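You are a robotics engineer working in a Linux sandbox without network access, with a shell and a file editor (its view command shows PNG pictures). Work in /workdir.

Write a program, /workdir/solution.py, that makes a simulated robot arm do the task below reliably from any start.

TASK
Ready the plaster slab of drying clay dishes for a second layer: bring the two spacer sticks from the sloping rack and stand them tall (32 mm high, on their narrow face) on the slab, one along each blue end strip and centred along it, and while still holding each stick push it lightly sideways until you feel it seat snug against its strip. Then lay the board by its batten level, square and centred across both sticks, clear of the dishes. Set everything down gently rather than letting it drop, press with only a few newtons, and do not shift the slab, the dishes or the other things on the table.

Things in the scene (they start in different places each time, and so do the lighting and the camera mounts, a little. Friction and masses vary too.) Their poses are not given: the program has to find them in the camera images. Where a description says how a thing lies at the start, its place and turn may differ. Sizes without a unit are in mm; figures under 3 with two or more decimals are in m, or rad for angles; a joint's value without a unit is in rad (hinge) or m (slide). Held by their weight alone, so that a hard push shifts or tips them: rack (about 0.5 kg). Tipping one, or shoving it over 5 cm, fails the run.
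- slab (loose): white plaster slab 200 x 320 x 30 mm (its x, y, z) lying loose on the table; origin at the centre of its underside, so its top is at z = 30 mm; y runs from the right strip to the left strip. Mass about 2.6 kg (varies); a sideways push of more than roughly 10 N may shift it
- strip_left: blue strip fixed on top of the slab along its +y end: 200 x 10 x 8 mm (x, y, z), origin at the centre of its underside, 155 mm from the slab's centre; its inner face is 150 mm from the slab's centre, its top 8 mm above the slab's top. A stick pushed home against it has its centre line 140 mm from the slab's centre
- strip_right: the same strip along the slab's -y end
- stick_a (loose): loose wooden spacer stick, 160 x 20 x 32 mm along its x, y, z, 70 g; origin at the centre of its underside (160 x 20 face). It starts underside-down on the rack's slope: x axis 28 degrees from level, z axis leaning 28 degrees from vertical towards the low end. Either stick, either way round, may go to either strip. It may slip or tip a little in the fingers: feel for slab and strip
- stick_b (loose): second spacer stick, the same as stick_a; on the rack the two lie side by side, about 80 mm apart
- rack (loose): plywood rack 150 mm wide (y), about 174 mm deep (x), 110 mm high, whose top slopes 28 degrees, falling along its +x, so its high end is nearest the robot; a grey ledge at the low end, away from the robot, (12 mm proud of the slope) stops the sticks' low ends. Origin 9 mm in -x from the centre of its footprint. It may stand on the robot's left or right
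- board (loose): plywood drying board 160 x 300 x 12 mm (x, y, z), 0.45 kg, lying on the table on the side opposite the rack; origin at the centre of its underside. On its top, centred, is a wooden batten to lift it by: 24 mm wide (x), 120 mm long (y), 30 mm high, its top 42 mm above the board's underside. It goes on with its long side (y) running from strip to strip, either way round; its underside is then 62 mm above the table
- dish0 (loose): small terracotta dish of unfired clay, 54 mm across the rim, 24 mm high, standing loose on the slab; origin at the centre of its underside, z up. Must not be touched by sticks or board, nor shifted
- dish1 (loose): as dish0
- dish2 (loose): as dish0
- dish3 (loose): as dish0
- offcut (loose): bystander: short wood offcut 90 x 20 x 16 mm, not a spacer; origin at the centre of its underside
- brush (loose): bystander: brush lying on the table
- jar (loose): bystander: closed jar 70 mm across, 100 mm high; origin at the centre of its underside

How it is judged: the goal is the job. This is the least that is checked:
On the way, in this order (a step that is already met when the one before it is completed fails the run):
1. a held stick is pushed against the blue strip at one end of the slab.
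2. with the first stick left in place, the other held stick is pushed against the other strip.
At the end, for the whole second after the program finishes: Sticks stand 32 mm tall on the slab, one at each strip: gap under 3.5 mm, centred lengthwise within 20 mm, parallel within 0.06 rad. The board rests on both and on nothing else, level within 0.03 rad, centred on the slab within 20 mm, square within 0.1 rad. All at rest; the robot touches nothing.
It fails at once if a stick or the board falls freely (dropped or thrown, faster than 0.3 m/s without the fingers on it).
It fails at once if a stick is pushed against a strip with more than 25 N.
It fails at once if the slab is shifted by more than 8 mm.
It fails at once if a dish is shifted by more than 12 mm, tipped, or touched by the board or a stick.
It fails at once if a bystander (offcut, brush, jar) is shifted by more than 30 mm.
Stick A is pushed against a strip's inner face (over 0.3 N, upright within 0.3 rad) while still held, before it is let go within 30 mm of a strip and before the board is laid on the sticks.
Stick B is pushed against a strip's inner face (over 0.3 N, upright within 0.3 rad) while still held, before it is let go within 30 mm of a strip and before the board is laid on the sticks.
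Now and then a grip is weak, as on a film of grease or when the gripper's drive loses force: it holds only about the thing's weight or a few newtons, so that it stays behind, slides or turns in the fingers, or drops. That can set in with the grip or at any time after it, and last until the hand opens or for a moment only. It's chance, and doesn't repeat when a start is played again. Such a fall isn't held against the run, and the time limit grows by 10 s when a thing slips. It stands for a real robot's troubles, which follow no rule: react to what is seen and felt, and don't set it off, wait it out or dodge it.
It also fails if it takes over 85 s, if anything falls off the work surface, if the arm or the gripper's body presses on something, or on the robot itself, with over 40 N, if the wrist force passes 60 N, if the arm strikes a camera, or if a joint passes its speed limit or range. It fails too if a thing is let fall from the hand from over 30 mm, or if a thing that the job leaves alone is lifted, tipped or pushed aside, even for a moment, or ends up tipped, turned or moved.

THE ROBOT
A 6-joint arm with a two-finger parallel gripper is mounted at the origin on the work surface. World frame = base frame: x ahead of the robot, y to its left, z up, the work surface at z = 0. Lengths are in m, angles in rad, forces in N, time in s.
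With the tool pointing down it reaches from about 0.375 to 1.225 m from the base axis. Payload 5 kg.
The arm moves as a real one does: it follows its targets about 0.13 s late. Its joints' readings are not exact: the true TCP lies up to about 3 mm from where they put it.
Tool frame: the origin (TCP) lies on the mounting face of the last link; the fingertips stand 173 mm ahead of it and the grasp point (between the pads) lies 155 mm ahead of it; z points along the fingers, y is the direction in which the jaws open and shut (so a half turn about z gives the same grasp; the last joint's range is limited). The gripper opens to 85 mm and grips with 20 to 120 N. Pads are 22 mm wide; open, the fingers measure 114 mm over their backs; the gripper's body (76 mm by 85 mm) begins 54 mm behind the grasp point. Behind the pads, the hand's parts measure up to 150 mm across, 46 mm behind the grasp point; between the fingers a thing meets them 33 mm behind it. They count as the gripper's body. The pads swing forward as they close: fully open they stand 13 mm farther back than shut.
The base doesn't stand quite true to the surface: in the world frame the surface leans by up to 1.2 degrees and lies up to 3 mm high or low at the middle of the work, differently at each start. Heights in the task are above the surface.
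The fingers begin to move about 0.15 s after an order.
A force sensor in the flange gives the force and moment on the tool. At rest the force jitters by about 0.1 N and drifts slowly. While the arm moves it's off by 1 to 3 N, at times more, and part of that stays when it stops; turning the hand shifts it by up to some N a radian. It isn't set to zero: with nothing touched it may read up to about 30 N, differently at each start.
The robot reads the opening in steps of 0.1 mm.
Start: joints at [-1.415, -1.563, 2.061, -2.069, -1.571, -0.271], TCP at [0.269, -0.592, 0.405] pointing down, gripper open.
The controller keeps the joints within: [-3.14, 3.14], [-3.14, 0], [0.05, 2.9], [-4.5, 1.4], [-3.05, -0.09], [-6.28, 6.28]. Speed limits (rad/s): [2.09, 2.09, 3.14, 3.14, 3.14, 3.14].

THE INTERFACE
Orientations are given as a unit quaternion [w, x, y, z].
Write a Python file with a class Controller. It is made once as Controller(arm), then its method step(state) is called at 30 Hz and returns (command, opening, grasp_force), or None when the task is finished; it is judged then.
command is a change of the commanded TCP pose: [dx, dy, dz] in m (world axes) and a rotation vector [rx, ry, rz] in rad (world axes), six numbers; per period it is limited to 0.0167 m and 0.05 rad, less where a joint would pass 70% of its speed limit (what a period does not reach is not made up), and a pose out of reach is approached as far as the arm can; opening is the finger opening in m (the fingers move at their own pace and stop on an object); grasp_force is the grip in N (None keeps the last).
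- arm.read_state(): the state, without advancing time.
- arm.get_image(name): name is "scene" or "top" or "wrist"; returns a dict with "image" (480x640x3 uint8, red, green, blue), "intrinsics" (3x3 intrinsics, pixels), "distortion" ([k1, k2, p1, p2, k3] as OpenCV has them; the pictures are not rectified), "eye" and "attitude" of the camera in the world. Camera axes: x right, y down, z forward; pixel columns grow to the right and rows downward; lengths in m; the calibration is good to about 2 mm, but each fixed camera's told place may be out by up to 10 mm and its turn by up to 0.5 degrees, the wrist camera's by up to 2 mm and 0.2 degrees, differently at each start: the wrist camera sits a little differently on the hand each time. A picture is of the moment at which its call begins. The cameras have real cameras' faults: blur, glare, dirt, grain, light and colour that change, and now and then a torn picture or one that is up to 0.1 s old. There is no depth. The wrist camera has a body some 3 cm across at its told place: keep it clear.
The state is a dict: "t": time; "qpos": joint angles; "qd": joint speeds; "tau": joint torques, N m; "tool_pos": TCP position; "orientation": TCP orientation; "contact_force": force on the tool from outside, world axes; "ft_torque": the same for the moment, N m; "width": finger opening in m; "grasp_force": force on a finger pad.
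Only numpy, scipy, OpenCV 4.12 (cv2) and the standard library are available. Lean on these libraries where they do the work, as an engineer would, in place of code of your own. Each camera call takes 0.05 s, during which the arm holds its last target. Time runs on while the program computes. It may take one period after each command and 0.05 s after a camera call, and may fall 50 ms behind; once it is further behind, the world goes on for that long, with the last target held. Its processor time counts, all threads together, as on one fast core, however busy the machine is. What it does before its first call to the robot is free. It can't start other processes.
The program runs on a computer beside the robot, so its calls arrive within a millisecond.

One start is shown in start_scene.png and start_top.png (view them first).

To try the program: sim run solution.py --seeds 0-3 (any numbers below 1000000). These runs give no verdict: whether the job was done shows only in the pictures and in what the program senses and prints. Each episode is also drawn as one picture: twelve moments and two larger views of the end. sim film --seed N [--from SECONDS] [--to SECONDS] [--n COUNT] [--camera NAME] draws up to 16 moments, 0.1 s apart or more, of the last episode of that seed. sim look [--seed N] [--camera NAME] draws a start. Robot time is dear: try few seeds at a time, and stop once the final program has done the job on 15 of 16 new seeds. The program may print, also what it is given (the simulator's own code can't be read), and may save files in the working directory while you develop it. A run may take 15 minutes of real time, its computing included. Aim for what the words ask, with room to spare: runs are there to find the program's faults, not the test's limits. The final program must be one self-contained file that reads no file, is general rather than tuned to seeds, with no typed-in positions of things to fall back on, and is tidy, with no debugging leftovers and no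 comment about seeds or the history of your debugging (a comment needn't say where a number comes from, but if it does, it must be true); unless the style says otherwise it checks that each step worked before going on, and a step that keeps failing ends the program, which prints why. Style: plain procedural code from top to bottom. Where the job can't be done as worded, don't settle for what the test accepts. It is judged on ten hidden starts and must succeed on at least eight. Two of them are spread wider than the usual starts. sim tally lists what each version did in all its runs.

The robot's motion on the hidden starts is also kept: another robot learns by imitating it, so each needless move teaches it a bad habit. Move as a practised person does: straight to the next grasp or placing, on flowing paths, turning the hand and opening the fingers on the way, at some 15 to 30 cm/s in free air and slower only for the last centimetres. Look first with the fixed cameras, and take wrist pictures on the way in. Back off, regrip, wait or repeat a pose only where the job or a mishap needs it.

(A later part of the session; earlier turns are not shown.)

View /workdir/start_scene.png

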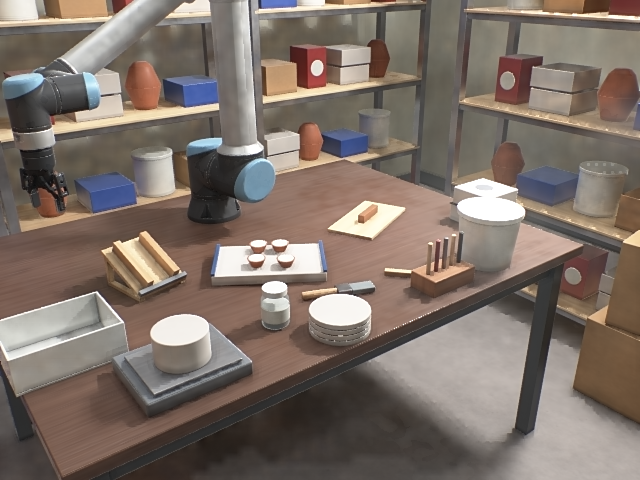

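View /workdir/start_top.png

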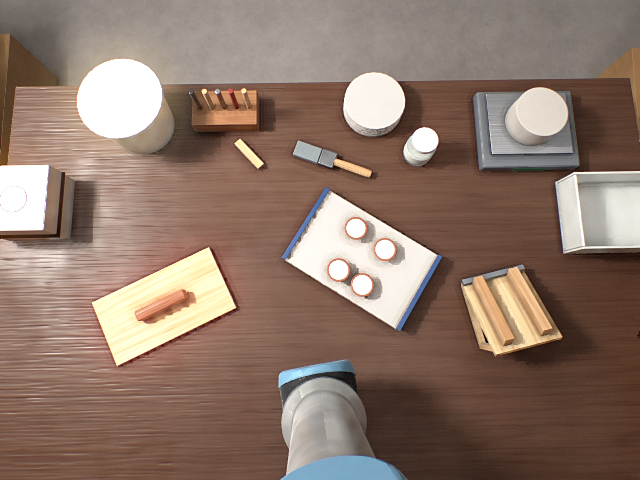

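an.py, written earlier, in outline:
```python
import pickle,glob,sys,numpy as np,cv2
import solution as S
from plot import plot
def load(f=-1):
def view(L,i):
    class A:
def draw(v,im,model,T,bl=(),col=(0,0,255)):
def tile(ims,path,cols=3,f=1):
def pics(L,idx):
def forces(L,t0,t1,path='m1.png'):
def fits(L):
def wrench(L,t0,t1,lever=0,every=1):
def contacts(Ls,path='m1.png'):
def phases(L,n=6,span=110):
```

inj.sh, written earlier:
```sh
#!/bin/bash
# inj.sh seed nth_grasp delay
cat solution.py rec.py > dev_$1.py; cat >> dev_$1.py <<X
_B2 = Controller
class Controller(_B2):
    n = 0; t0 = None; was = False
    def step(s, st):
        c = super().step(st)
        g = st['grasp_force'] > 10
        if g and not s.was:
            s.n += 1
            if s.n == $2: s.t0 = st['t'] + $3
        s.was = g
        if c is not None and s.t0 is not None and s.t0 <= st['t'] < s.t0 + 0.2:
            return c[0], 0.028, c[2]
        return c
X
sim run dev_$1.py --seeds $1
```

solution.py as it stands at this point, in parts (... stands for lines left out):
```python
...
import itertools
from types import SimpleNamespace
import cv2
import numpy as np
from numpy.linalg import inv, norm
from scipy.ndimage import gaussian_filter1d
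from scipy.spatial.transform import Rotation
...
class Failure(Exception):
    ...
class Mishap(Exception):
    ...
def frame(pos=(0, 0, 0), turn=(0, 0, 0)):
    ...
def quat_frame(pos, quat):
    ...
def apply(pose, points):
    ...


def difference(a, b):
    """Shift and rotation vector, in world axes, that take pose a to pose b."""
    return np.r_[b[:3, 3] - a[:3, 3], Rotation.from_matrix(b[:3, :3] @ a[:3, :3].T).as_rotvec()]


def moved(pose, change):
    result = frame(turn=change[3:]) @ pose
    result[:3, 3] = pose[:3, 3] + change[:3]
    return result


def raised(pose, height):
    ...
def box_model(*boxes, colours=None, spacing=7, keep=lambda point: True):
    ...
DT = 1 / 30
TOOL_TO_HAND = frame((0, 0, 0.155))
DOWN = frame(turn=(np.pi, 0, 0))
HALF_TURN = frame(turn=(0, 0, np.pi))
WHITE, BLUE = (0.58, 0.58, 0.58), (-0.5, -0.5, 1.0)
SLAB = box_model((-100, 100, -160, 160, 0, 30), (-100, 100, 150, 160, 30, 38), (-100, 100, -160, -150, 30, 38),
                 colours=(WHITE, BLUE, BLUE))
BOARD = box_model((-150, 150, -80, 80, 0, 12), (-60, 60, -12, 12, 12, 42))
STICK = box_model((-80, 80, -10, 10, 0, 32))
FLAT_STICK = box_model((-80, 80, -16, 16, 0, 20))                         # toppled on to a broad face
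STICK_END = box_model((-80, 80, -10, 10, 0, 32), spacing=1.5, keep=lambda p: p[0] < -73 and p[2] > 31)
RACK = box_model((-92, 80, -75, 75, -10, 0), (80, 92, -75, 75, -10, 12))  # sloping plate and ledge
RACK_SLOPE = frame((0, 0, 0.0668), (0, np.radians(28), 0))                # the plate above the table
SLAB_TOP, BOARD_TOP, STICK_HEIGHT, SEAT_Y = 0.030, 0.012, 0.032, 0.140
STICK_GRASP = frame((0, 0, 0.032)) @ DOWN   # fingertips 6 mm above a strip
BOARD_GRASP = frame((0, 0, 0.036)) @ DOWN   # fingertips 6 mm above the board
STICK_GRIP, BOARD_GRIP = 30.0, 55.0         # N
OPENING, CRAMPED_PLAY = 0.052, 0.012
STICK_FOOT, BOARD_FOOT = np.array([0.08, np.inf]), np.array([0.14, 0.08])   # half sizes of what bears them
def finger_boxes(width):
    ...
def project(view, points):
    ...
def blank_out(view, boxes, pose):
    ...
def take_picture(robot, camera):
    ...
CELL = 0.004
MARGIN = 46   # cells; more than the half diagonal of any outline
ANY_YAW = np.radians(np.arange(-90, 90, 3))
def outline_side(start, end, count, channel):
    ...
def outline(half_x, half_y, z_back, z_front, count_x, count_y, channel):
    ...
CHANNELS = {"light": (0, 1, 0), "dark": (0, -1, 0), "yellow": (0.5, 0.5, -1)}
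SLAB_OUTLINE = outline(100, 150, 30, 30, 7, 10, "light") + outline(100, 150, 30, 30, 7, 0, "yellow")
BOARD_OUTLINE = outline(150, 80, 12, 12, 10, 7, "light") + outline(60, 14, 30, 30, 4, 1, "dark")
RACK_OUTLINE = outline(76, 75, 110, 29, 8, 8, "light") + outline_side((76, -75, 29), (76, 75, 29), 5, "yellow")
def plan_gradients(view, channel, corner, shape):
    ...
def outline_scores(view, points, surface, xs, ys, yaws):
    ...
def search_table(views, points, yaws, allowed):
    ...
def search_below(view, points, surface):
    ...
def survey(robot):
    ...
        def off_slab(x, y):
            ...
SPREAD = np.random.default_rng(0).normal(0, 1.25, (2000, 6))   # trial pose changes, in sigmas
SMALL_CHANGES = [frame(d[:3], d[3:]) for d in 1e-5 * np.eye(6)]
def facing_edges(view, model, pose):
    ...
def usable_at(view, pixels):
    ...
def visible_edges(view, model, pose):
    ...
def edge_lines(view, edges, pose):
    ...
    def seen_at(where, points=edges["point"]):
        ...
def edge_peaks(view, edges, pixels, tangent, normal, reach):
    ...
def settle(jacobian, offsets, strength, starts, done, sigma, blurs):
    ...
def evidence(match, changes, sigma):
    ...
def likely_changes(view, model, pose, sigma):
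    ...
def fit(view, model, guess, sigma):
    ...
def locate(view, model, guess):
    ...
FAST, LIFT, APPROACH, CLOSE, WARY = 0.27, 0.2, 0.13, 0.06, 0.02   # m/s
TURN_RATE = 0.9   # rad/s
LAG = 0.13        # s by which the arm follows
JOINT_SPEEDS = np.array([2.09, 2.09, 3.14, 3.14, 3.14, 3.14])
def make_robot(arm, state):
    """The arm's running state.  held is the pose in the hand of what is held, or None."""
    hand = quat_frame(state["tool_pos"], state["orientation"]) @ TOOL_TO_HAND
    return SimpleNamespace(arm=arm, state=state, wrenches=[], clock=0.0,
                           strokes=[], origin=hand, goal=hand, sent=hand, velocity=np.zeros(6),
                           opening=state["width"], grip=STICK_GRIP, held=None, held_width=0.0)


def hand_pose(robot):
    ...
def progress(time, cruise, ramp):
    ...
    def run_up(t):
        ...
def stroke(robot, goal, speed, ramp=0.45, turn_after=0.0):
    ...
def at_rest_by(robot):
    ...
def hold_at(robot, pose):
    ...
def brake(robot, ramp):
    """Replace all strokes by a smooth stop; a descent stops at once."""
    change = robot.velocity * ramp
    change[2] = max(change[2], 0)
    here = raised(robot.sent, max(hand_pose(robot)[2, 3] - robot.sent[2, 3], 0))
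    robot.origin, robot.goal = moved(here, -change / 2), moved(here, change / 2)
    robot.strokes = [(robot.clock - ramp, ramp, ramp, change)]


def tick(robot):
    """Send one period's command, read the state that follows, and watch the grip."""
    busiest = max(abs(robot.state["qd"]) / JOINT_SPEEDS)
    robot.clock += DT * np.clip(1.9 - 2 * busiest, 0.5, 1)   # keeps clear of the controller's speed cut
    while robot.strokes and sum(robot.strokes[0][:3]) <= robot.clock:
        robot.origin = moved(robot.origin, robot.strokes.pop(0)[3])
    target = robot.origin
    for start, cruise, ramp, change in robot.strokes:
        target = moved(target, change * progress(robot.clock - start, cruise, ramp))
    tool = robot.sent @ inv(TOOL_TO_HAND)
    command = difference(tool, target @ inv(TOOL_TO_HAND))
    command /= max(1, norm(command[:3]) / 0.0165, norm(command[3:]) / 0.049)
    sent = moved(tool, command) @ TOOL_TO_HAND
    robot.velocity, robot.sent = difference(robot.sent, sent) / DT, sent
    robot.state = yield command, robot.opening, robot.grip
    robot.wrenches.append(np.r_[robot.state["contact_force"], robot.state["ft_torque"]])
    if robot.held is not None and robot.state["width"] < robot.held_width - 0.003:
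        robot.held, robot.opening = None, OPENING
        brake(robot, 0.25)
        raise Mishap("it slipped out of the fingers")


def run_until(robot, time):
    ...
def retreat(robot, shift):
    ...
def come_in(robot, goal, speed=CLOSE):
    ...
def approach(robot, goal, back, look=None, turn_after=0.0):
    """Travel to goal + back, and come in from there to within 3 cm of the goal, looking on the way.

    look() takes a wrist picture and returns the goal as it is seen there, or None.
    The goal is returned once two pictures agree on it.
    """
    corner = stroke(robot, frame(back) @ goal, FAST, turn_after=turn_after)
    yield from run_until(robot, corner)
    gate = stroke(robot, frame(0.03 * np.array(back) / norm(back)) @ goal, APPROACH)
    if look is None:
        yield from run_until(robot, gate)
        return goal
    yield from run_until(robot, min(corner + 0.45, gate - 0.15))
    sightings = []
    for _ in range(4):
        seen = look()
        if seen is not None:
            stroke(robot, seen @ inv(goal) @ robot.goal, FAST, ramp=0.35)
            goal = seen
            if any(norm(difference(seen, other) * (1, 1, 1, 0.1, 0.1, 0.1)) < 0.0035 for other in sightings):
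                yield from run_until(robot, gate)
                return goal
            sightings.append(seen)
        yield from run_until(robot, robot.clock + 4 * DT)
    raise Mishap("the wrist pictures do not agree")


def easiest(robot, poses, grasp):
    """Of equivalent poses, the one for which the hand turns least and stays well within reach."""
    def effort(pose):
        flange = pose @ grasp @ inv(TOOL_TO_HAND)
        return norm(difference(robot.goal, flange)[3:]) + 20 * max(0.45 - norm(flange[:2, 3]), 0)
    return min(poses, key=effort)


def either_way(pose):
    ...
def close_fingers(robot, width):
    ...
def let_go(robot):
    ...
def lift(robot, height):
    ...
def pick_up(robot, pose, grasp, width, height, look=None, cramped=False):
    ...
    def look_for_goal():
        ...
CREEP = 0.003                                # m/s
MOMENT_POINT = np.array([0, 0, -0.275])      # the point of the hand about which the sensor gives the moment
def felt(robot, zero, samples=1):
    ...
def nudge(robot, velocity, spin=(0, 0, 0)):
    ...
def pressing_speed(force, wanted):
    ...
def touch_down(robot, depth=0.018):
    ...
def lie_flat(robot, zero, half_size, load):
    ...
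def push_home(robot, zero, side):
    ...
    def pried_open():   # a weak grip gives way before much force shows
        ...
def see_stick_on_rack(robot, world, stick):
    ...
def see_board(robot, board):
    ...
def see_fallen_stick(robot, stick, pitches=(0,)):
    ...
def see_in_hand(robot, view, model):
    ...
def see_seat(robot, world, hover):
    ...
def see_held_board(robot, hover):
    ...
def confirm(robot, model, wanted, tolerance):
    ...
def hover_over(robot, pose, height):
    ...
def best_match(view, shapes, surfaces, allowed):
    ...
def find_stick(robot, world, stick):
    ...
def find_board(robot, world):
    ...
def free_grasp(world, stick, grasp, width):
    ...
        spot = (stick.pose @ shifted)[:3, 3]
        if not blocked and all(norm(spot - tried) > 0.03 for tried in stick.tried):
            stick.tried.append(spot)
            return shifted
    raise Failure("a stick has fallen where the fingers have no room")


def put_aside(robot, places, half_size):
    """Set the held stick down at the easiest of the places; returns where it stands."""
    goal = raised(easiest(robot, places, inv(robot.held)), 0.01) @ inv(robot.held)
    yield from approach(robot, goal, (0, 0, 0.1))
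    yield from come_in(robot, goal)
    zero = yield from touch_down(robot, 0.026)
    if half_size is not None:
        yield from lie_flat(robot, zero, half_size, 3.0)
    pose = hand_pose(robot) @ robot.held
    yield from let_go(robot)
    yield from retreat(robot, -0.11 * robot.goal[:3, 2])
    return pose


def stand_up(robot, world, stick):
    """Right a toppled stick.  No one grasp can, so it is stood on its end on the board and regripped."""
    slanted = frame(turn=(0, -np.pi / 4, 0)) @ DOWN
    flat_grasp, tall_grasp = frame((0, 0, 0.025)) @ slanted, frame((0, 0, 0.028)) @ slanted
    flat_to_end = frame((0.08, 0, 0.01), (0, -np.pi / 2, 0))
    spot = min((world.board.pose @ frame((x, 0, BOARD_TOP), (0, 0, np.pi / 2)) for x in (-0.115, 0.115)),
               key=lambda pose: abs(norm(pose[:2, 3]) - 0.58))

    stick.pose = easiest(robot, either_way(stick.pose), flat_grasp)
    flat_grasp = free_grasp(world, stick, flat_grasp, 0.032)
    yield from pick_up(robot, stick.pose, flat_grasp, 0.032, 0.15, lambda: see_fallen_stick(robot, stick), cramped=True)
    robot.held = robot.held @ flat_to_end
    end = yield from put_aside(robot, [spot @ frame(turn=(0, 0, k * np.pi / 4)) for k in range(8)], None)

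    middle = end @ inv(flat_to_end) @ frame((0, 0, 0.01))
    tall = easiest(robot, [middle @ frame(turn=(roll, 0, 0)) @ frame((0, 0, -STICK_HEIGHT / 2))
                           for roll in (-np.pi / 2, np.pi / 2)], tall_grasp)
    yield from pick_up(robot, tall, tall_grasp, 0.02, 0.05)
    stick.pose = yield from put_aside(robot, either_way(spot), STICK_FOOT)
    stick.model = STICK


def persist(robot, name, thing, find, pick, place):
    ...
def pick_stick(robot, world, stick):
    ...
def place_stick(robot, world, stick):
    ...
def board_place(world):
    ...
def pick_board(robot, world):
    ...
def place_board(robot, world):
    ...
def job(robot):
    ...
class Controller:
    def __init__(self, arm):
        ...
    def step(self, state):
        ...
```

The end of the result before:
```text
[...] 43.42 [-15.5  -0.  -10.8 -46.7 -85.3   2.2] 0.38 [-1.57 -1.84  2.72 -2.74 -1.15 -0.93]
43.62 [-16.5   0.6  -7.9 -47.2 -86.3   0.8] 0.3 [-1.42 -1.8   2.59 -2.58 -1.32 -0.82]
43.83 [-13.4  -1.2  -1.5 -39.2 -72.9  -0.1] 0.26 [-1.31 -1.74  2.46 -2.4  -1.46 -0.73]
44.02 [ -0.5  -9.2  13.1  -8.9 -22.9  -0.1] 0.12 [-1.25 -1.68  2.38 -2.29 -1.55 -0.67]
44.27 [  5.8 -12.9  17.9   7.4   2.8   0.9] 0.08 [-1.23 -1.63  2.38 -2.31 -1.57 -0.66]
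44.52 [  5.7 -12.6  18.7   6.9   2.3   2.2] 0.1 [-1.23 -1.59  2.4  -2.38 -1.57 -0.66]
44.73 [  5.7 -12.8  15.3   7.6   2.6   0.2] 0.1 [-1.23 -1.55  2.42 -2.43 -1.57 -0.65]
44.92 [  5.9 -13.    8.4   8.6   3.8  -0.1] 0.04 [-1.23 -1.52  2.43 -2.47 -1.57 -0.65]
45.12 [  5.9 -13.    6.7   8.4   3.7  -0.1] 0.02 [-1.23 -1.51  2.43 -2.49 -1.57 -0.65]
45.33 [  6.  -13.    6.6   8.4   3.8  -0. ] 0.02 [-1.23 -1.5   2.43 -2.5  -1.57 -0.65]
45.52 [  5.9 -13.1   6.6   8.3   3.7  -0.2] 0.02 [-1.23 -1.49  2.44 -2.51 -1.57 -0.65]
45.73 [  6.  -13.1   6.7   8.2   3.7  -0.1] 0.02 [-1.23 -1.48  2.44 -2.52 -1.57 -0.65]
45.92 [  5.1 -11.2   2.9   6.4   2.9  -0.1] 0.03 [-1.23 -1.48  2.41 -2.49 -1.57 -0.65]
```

```bash
cd /workdir && cat > t6.py <<'E'
from an import *
import glob
fs=sorted(glob.glob('logs/run_*'))
for f in fs[-4:]:
    L=load(f); out=[]
    for s,c in L['step'][::20]:
        M=S.quat_frame(s['tool_pos'],s['orientation']); w=(M@S.frame((0,0,-.116)))[:3,3]
        if s['qpos'][2]>2.55: out.append((round(s['t'],1),round(s['qpos'][2],2),round(np.hypot(*M[:2,3]),3),round(np.hypot(*w[:2]),3),round(w[2],3)))
    print(out)
E
python3 t6.py; sim --help | head -30
```

```text
[(10.8, np.float64(2.6), np.float64(0.484), np.float64(0.424), np.float64(0.393)), (11.4, np.float64(2.65), np.float64(0.492), np.float64(0.417), np.float64(0.273)), (12.1, np.float64(2.59), np.float64(0.523), np.float64(0.447), np.float64(0.239)), (12.8, np.float64(2.57), np.float64(0.532), np.float64(0.456), np.float64(0.23)), (13.4, np.float64(2.56), np.float64(0.538), np.float64(0.462), np.float64(0.223)), (14.1, np.float64(2.56), np.float64(0.538), np.float64(0.462), np.float64(0.244))]
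[(8.8, np.float64(2.64), np.float64(0.476), np.float64(0.413), np.float64(0.336)), (9.5, np.float64(2.58), np.float64(0.517), np.float64(0.45), np.float64(0.274)), (10.2, np.float64(2.58), np.float64(0.521), np.float64(0.454), np.float64(0.269)), (13.7, np.float64(2.62), np.float64(0.499), np.float64(0.433), np.float64(0.297)), (14.4, np.float64(2.57), np.float64(0.524), np.float64(0.457), np.float64(0.266)), (15.1, np.float64(2.58), np.float64(0.522), np.float64(0.455), np.float64(0.282)), (17.9, np.float64(2.65), np.float64(0.475), np.float64(0.412), np.float64(0.33)), (18.6, np.float64(2.58), np.float64(0.518), np.float64(0.451), np.float64(0.273)), (19.3, np.float64(2.58), np.float64(0.522), np.float64(0.454), np.float64(0.268)), (22.8, np.float64(2.62), np.float64(0.496), np.float64(0.43), np.float64(0.299)), (23.5, np.float64(2.57), np.float64(0.523), np.float64(0.456), np.float64(0.266))]
[]
[(12.7, np.float64(2.78), np.float64(0.411), np.float64(0.343), np.float64(0.332)), (13.4, np.float64(2.77), np.float64(0.431), np.float64(0.355), np.float64(0.258)), (14.1, np.float64(2.72), np.float64(0.453), np.float64(0.375), np.float64(0.231)), (14.8, np.float64(2.7), np.float64(0.463), np.float64(0.384), np.float64(0.222)), (15.4, np.float64(2.69), np.float64(0.468), np.float64(0.389), np.float64(0.217)), (16.1, np.float64(2.7), np.float64(0.468), np.float64(0.39), np.float64(0.249)), (16.8, np.float64(2.68), np.float64(0.46), np.float64(0.384), np.float64(0.37)), (17.4, np.float64(2.63), np.float64(0.41), np.float64(0.366), np.float64(0.435)), (33.4, np.float64(2.6), np.float64(0.46), np.float64(0.417), np.float64(0.391)), (34.1, np.float64(2.81), np.float64(0.415), np.float64(0.341), np.float64(0.312)), (34.8, np.float64(2.83), np.float64(0.415), np.float64(0.341), np.float64(0.25)), (35.4, np.float64(2.83), np.float64(0.415), np.float64(0.341), np.float64(0.241)), (36.1, np.float64(2.83), np.float64(0.415), np.float64(0.341), np.float64(0.239)), (36.8, np.float64(2.83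), np.float64(0.415), np.float64(0.341), np.float64(0.237)), (37.4, np.float64(2.83), np.float64(0.415), np.float64(0.341), np.float64(0.235)), (38.1, np.float64(2.83), np.float64(0.415), np.float64(0.341), np.float64(0.233)), (38.8, np.float64(2.83), np.float64(0.415), np.float64(0.341), np.float64(0.231)), (39.4, np.float64(2.83), np.float64(0.415), np.float64(0.341), np.float64(0.229)), (40.1, np.float64(2.83), np.float64(0.415), np.float64(0.341), np.float64(0.227)), (40.8, np.float64(2.83), np.float64(0.415), np.float64(0.341), np.float64(0.225)), (41.4, np.float64(2.83), np.float64(0.415), np.float64(0.341), np.float64(0.223)), (42.1, np.float64(2.84), np.float64(0.414), np.float64(0.339), np.float64(0.221)), (42.8, np.float64(2.89), np.float64(0.384), np.float64(0.311), np.float64(0.263)), (43.4, np.float64(2.72), np.float64(0.412), np.float64(0.362), np.float64(0.365))]
usage: sim [-h] {run,look,film,tally} ...

positional arguments:
  {run,look,film,tally}

options:
  -h, --help            show this help message and exit
```

```bash
cd /workdir && python3 - <<'E'
s=open('solution.py').read()
def rep(a,b):
    global s
    assert s.count(a)==1,a
    s=s.replace(a,b)
rep('''    """The arm's running state.  held is the pose in the hand of what is held, or None."""
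''','''    """The arm's running state.

    trail is the last few commanded poses; held is the pose in the hand of what is held, or None.
    """
''')
rep("goal=hand, sent=hand, velocity","goal=hand, trail=[hand] * 9, velocity")
rep("    here = raised(robot.sent, max(hand_pose(robot)[2, 3] - robot.sent[2, 3], 0))\n",
    "    sent = robot.trail[-1]\n    here = raised(sent, max(hand_pose(robot)[2, 3] - sent[2, 3], 0))\n")
rep('''def tick(robot):
''','''def allow_for_cuts(robot):
    """If the controller has cut commands short, the hand leaves the trail; move the trail back to it."""
    hand = hand_pose(robot)
    off = min((difference(pose, hand) for pose in robot.trail), key=extent)
    if extent(off) > 0.0015 + 0.2 * extent(difference(robot.trail[0], robot.trail[-1])):
        robot.trail = [moved(pose, 0.2 * off) for pose in robot.trail]


def tick(robot):
''')
rep("    tool = robot.sent @ inv(TOOL_TO_HAND)\n","    allow_for_cuts(robot)\n    tool = robot.trail[-1] @ inv(TOOL_TO_HAND)\n")
rep("    robot.velocity, robot.sent = difference(robot.sent, sent) / DT, sent\n",
    "    robot.velocity, robot.trail = difference(robot.trail[-1], sent) / DT, robot.trail[1:] + [sent]\n")
rep('''def moved(pose, change):''','''def extent(change, lever=0.2):
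    """One length for a shift and a turn together."""
    return np.hypot(norm(change[:3]), lever * norm(change[3:]))


def moved(pose, change):''')
rep("norm(difference(seen, other) * (1, 1, 1, 0.1, 0.1, 0.1)) < 0.0035","extent(difference(seen, other), 0.1) < 0.0035")
rep('''    """Of equivalent poses, the one for which the hand turns least and stays well within reach."""
    def effort(pose):
        flange = pose @ grasp @ inv(TOOL_TO_HAND)
        return norm(difference(robot.goal, flange)[3:]) + 20 * max(0.45 - norm(flange[:2, 3]), 0)
''','''    """Of equivalent poses, the one for which the hand turns least and the wrist keeps away from the base."""
    def effort(pose):
        wrist = pose @ grasp @ frame((0, 0, -0.38))   # with the hand drawn back
        return norm(difference(robot.goal, wrist)[3:]) + 100 * max(0.36 - norm(wrist[:2, 3]), 0)
''')
open('solution.py','w').write(s)
E
grep -n "\.sent" solution.py; ./inj.sh 5 1 0.95
```

```text
seed 5: ran (85.38 s, 0.44 s of it while the program computed)
  peaks (forces smoothed over 0.04 s; joint_speed as a share of its limit): {'wrist_N': 10.64, 'joint_speed': 0.49}
  printed:
    log /workdir/logs/run_1799216919.2524.pkl
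    7.9 s: first stick: it slipped out of the fingers
    seated 60.3417 [-0.      0.1412  0.0267] [ 0.008 -0.008  0.   ]
    seated 72.0917 [0.     0.1398 0.033 ] [-0. -0.  0.]
    rests 82.9583 [-0.      0.0001 -0.0025  0.0062 -0.0066 -0.0001]
    Done at 84.0 s
seed 5 drawn, picture: /workdir/pics/film_46_5.png
1 run
```

View /workdir/pics/film_46_5.png

```bash
cd /workdir && python3 - <<'E'
from an import *
L=load(-1); forces(L,0,90)
st=[s for s,c in L['step']]
g=np.array([s['grasp_force'] for s in st])
for i in range(1,len(st)):
    if (g[i]>10)!=(g[i-1]>10): print(round(st[i]['t'],1),'grip' if g[i]>10 else 'rel',(S.quat_frame(st[i]['tool_pos'],st[i]['orientation'])@S.TOOL_TO_HAND)[:3,3].round(3),np.round(st[i]['qpos'],2))
E
```

View /workdir/m1.png

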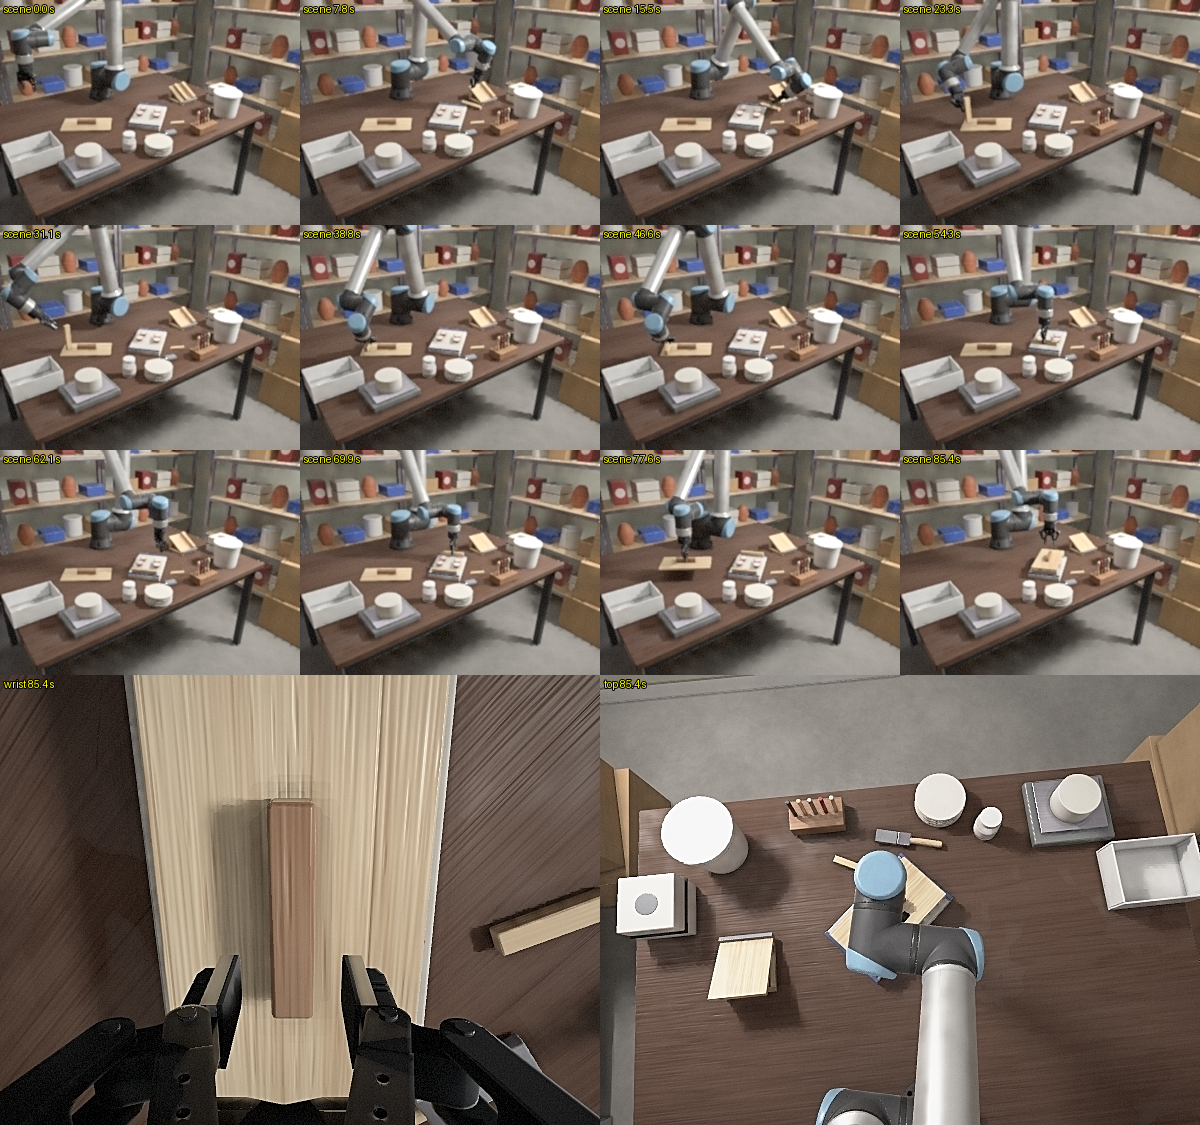

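```text
6.4 grip [0.453 0.437 0.097] [ 0.4  -1.29  2.02 -1.84 -1.38  0.36]
7.6 rel [0.481 0.363 0.175] [ 0.31 -1.43  2.01 -1.76 -1.47  0.16]
17.4 grip [0.494 0.294 0.03 ] [ 0.24 -1.1   1.93 -1.59 -1.59  3.12]
29.0 rel [ 0.311 -0.406  0.083] [-1.69 -1.56  2.56 -2.27 -0.84  1.12]
33.4 grip [ 0.328 -0.414  0.083] [-1.27 -1.25  2.03 -1.57 -1.51  0.06]
45.9 rel [ 0.326 -0.403  0.031] [-1.05 -1.16  2.06 -1.7  -1.91  2.8 ]
50.5 grip [ 0.325 -0.402  0.035] [-1.23 -1.46  2.47 -2.57 -1.58  2.49]
60.5 rel [ 0.626 -0.039  0.059] [-0.35 -1.36  2.27 -2.49 -1.56  2.07]
66.0 grip [0.454 0.514 0.098] [ 0.49 -1.22  1.92 -1.83 -1.33  0.44]
72.3 rel [0.442 0.172 0.063] [-0.01 -1.6   2.53 -2.5  -1.56 -0.73]
76.8 grip [ 0.389 -0.312  0.027] [-1.03 -1.47  2.51 -2.59 -1.57 -2.02]
83.1 rel [0.534 0.066 0.095] [-0.21 -1.56  2.4  -2.41 -1.56 -2.5 ]
```

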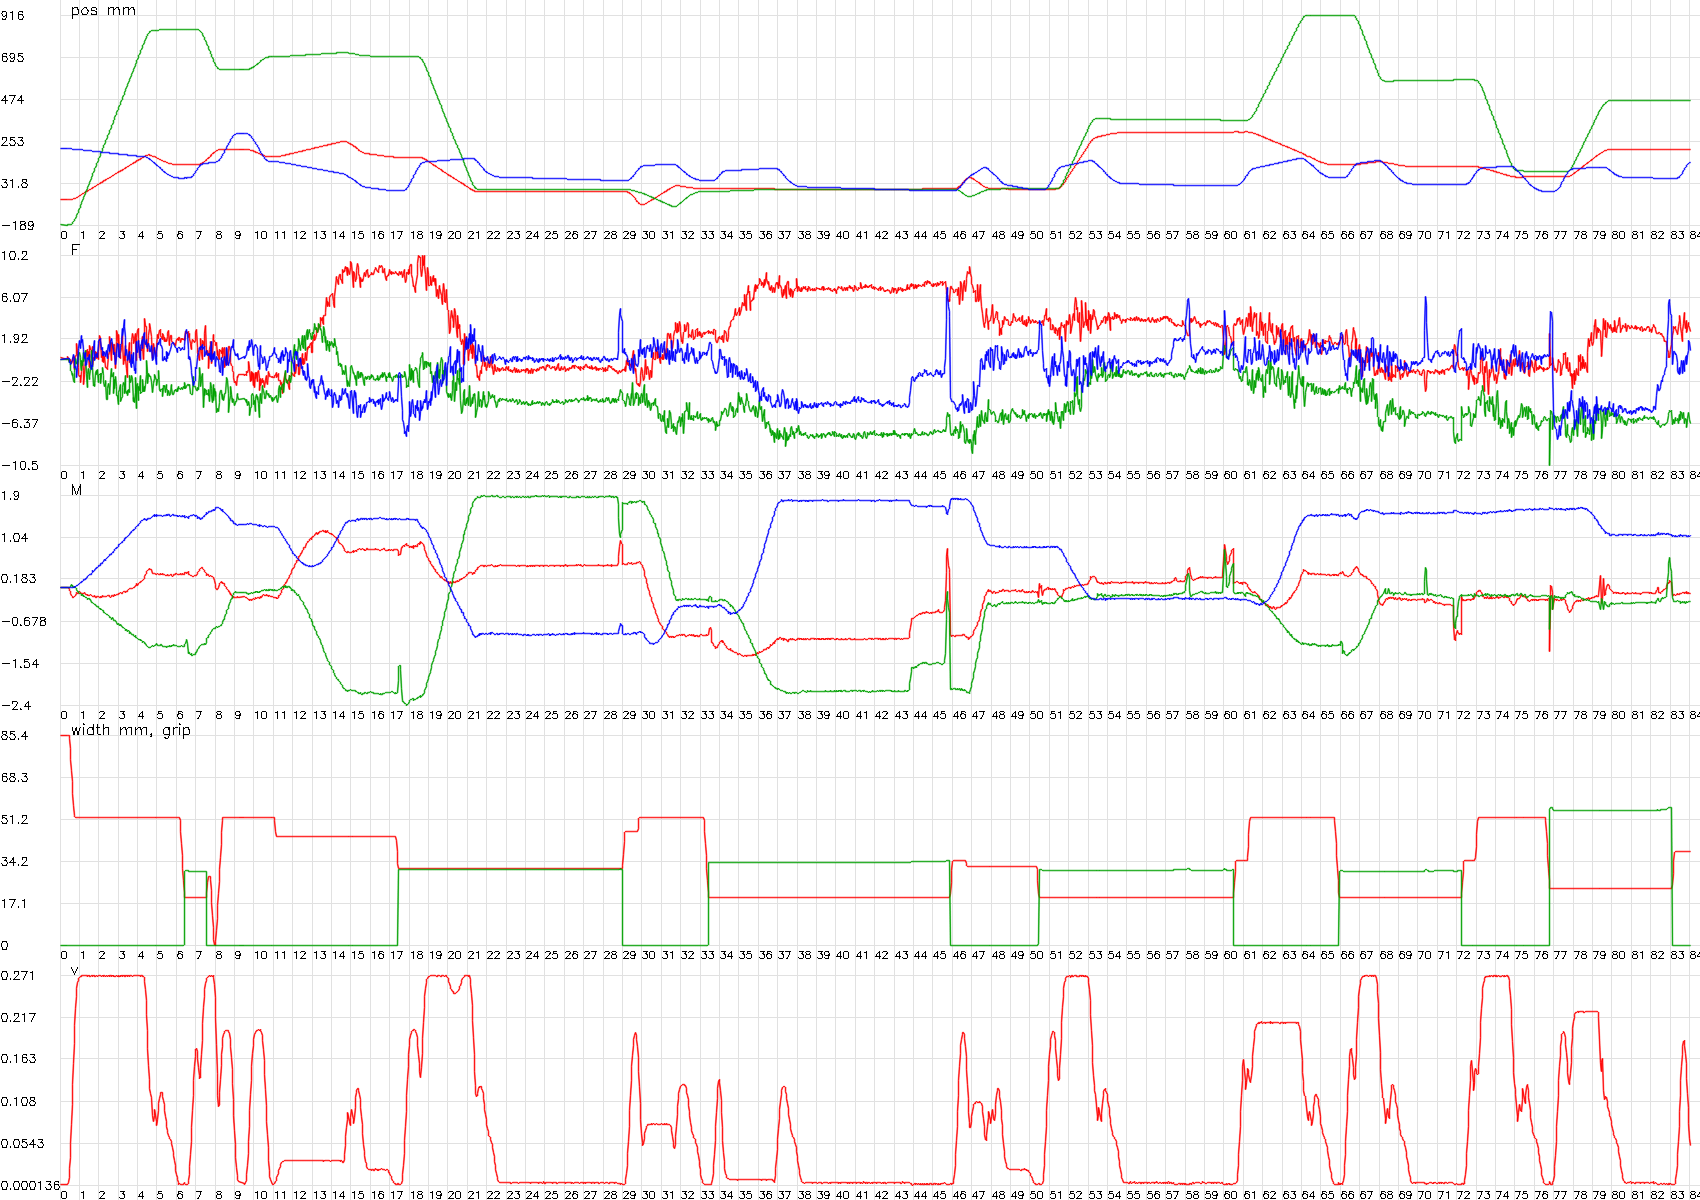

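```bash
cd /workdir && python3 - <<'E'
s=open('solution.py').read()
def rep(a,b):
    global s
    assert s.count(a)==1,a
    s=s.replace(a,b)
rep('''def put_aside(robot, places, half_size):
    """Set the held stick down at the easiest of the places; returns where it stands."""
    goal = raised(easiest(robot, places, inv(robot.held)), 0.01) @ inv(robot.held)
''','''def put_aside(robot, places, doubt, half_size=None):
    """Set the held stick down at the easiest of the places, whose height is in doubt; returns where it stands."""
    goal = raised(easiest(robot, places, inv(robot.held)), doubt) @ inv(robot.held)
''')
rep("for k in range(8)], None)","for k in range(8)], 0.009)")
rep("    stick.pose = yield from put_aside(robot, either_way(spot), STICK_FOOT)\n",
    "    spot[2, 3] = end[2, 3]\n    stick.pose = yield from put_aside(robot, either_way(spot), 0.006, STICK_FOOT)\n")
open('solution.py','w').write(s)
E
./inj.sh 13 3 0.9
```

```bash
cd /workdir && cat probe.py | head -30; cat > t7.py <<'E'
from an import *
import pickle,time
ims=[]
for k in range(24):
    try: D=pickle.load(open(f'data/s{k}.pkl','rb'))
    except Exception as e: print(k,e); continue
    if k==0: print(type(D), D.keys() if hasattr(D,'keys') else len(D))
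    break
E
python3 t7.py
```

```text
seed 13: ran (44.24 s, 0.57 s of it while the program computed)
  peaks (forces smoothed over 0.04 s; joint_speed as a share of its limit): {'wrist_N': 13.51, 'joint_speed': 0.25}
  printed:
    log /workdir/logs/run_1799217045.2539.pkl
    seated 12.4417 [0.     0.141  0.0303] [0.001 0.01  0.   ]
    seated 24.7583 [ 0.     -0.1393  0.0293] [ 0.002  0.014 -0.001]
    30.9 s: board: it slipped out of the fingers
    rests 41.825 [-0.0002  0.0001 -0.002   0.0123  0.0088 -0.    ]
    Done at 42.9 s
seed 13 drawn, picture: /workdir/pics/film_47_13.png
1 run
```

```text
import numpy as np, pickle, time, os
class Controller:
    def __init__(s, arm):
        s.arm=arm
    def step(s, st):
        d={'st':st}
        for n in ['top','scene','wrist']:
            d[n]=[s.arm.get_image(n) for i in range(2)]
        k=len(os.listdir('/workdir/data'))
        pickle.dump(d,open(f'/workdir/data/p_{time.time():.3f}.pkl','wb'))
        return None
<class 'dict'> dict_keys(['st', 'top', 'scene', 'wrist'])
```

View /workdir/pics/film_47_13.png

```bash
cd /workdir && cat > t7.py <<'E'
from an import *
import pickle,time
ims=[]
_st=S.search_table
for k in range(24):
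    D=pickle.load(open(f'data/s{k}.pkl','rb'))
    cnt={'top':0,'scene':0}
    class A:
        read_state=staticmethod(lambda:D['st'])
        @staticmethod
        def get_image(n):
            x=D[n]; x=x if isinstance(x,list) else [x]
            cnt[n]+=1; return x[(cnt[n]-1)%len(x)]
    sc=[]
    def st(*a):
        r=_st(*a); sc.append(round(float(r[1]),2)); return r
    S.search_table=st
    R=S.SimpleNamespace(arm=A); t=time.process_time()
    try: slab,board,rack=S.survey(R)
    except S.Failure as e: print(k,'FAIL',sc); continue
    yaw=lambda T:round(np.degrees(np.arctan2(T[1,0],T[0,0])))
    print(k,sc,round(time.process_time()-t,2),*[(T[:2,3].round(2).tolist(),yaw(T)) for T in (slab,board,rack)])
    v=S.take_picture(R,'top'); im=v.image[:,:,::-1].astype(np.uint8).copy()
    for M,T in ((S.SLAB,slab),(S.BOARD,board),(S.RACK,rack)): draw(v,im,M,T)
    cv2.putText(im,str(k),(5,30),0,1,(0,255,0),2); ims.append(im[90:])
tile(ims,'m1.png',4,.75)
E
python3 t7.py
```

View /workdir/m1.png

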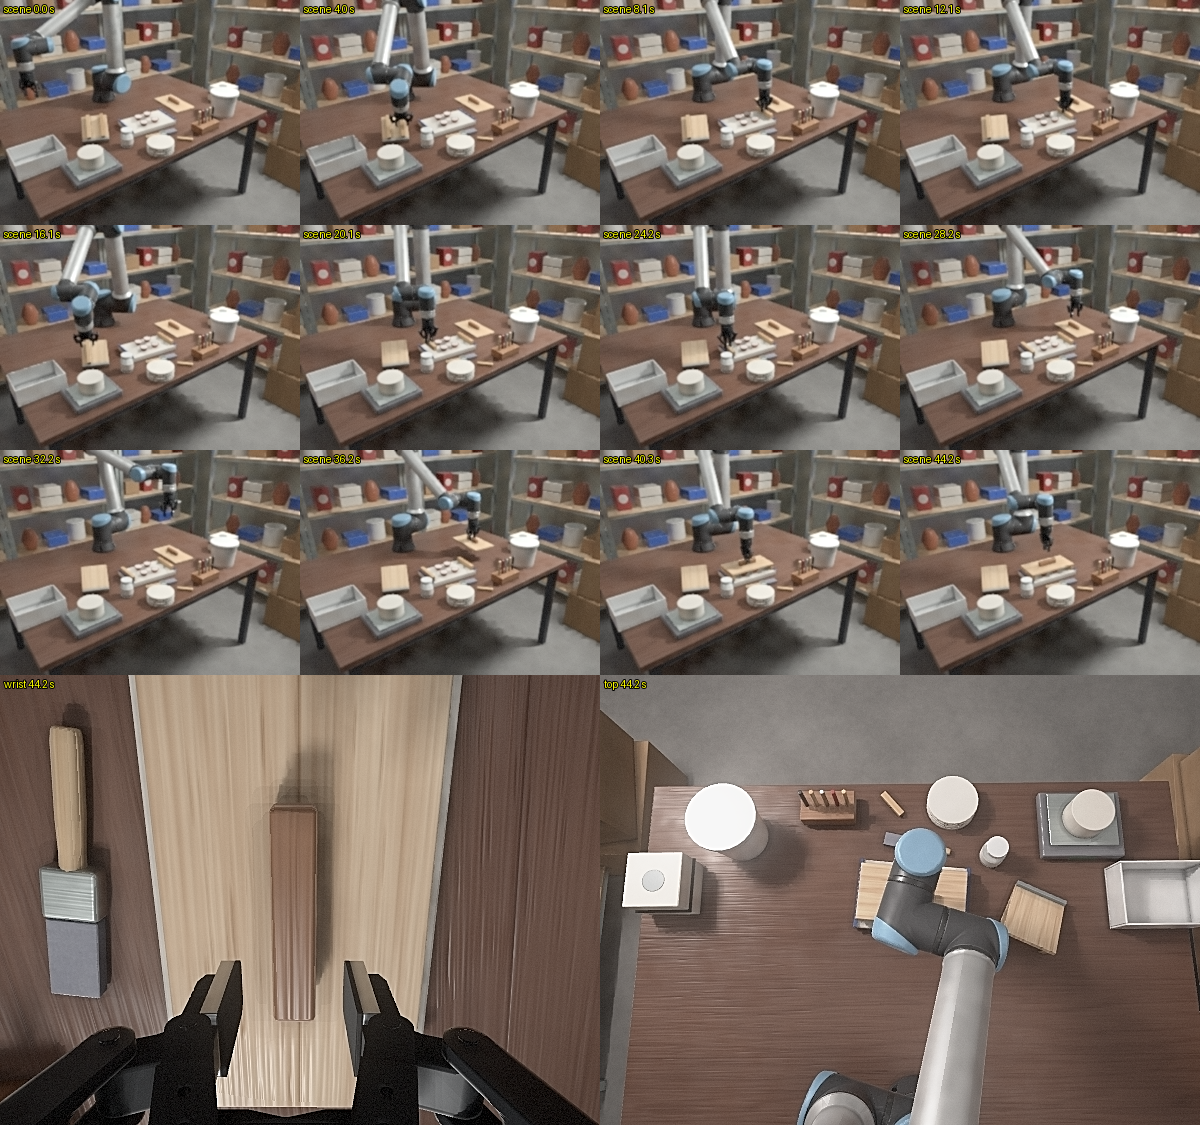

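```text
0 [0.81, 0.74, 0.88] 0.78 ([0.53, -0.08], 15) ([0.58, 0.33], -3) ([0.45, -0.45], -4)
1 [1.02, 0.9, 0.83] 0.74 ([0.56, -0.03], -33) ([0.57, 0.42], 27) ([0.38, -0.41], -8)
2 [1.07, 1.11, 0.84] 0.75 ([0.47, -0.06], -9) ([0.56, 0.29], -63) ([0.56, -0.34], 4)
3 [1.05, 1.06, 0.94] 0.81 ([0.52, -0.01], 36) ([0.52, 0.41], -6) ([0.4, -0.35], -32)
4 [1.17, 1.11, 0.73] 0.82 ([0.53, 0.07], 42) ([0.39, -0.31], 57) ([0.44, 0.47], 0)
5 [1.02, 1.1, 0.95] 0.82 ([0.57, 0.0], -9) ([0.45, 0.33], -12) ([0.51, -0.3], -12)
6 [1.05, 0.88, 0.85] 0.8 ([0.52, -0.08], -27) ([0.49, 0.42], 60) ([0.46, -0.46], 16)
7 [1.04, 1.07, 0.53] 0.69 ([0.55, 0.02], -36) ([0.52, -0.36], 48) ([0.42, 0.32], 12)
8 [0.86, 0.92, 0.85] 0.82 ([0.51, 0.01], 30) ([0.48, -0.4], 42) ([0.45, 0.4], -16)
9 [0.94, 1.09, 0.61] 0.66 ([0.62, -0.08], 0) ([0.44, -0.37], -12) ([0.46, 0.46], 20)
10 [0.99, 1.08, 0.86] 0.69 ([0.62, 0.0], -21) ([0.54, 0.39], -24) ([0.56, -0.3], 16)
11 [0.87, 1.06, 0.7] 0.66 ([0.51, 0.04], 3) ([0.52, -0.29], 18) ([0.47, 0.34], -24)
12 [0.94, 0.91, 0.88] 0.62 ([0.62, 0.03], -24) ([0.52, 0.4], -24) ([0.57, -0.26], -20)
13 [1.05, 1.1, 0.88] 0.76 ([0.59, 0.01], -6) ([0.44, 0.37], -6) ([0.52, -0.33], -24)
14 [1.08, 1.07, 0.69] 0.75 ([0.55, 0.02], -3) ([0.44, -0.38], 15) ([0.56, 0.32], 20)
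15 [1.12, 1.04, 0.71] 0.77 ([0.55, -0.13], 51) ([0.37, -0.37], 0) ([0.45, 0.45], 0)
16 [0.95, 1.06, 0.82] 0.69 ([0.54, 0.05], -12) ([0.45, 0.39], 36) ([0.49, -0.42], 0)
17 [0.99, 0.98, 0.57] 0.73 ([0.49, 0.11], -12) ([0.48, -0.28], 54) ([0.36, 0.42], 32)
18 [1.03, 0.97, 0.62] 0.71 ([0.57, 0.03], -39) ([0.4, -0.44], 57) ([0.48, 0.32], 20)
19 [1.05, 1.03, 0.74] 0.74 ([0.55, -0.09], 9) ([0.37, -0.33], -27) ([0.48, 0.31], -24)
20 [0.91, 1.11, 0.67] 0.72 ([0.55, -0.06], 51) ([0.46, -0.28], -42) ([0.5, 0.25], 24)
21 [1.03, 1.09, 0.77] 0.69 ([0.49, 0.02], -9) ([0.48, -0.41], -15) ([0.43, 0.39], -4)
22 [0.95, 1.14, 0.6] 0.71 ([0.6, -0.07], 3) ([0.4, -0.35], -78) ([0.85, 0.24], 0)
23 [1.01, 1.12, 0.89] 0.68 ([0.56, -0.11], 57) ([0.44, 0.37], 75) ([0.41, -0.33], -12)
```

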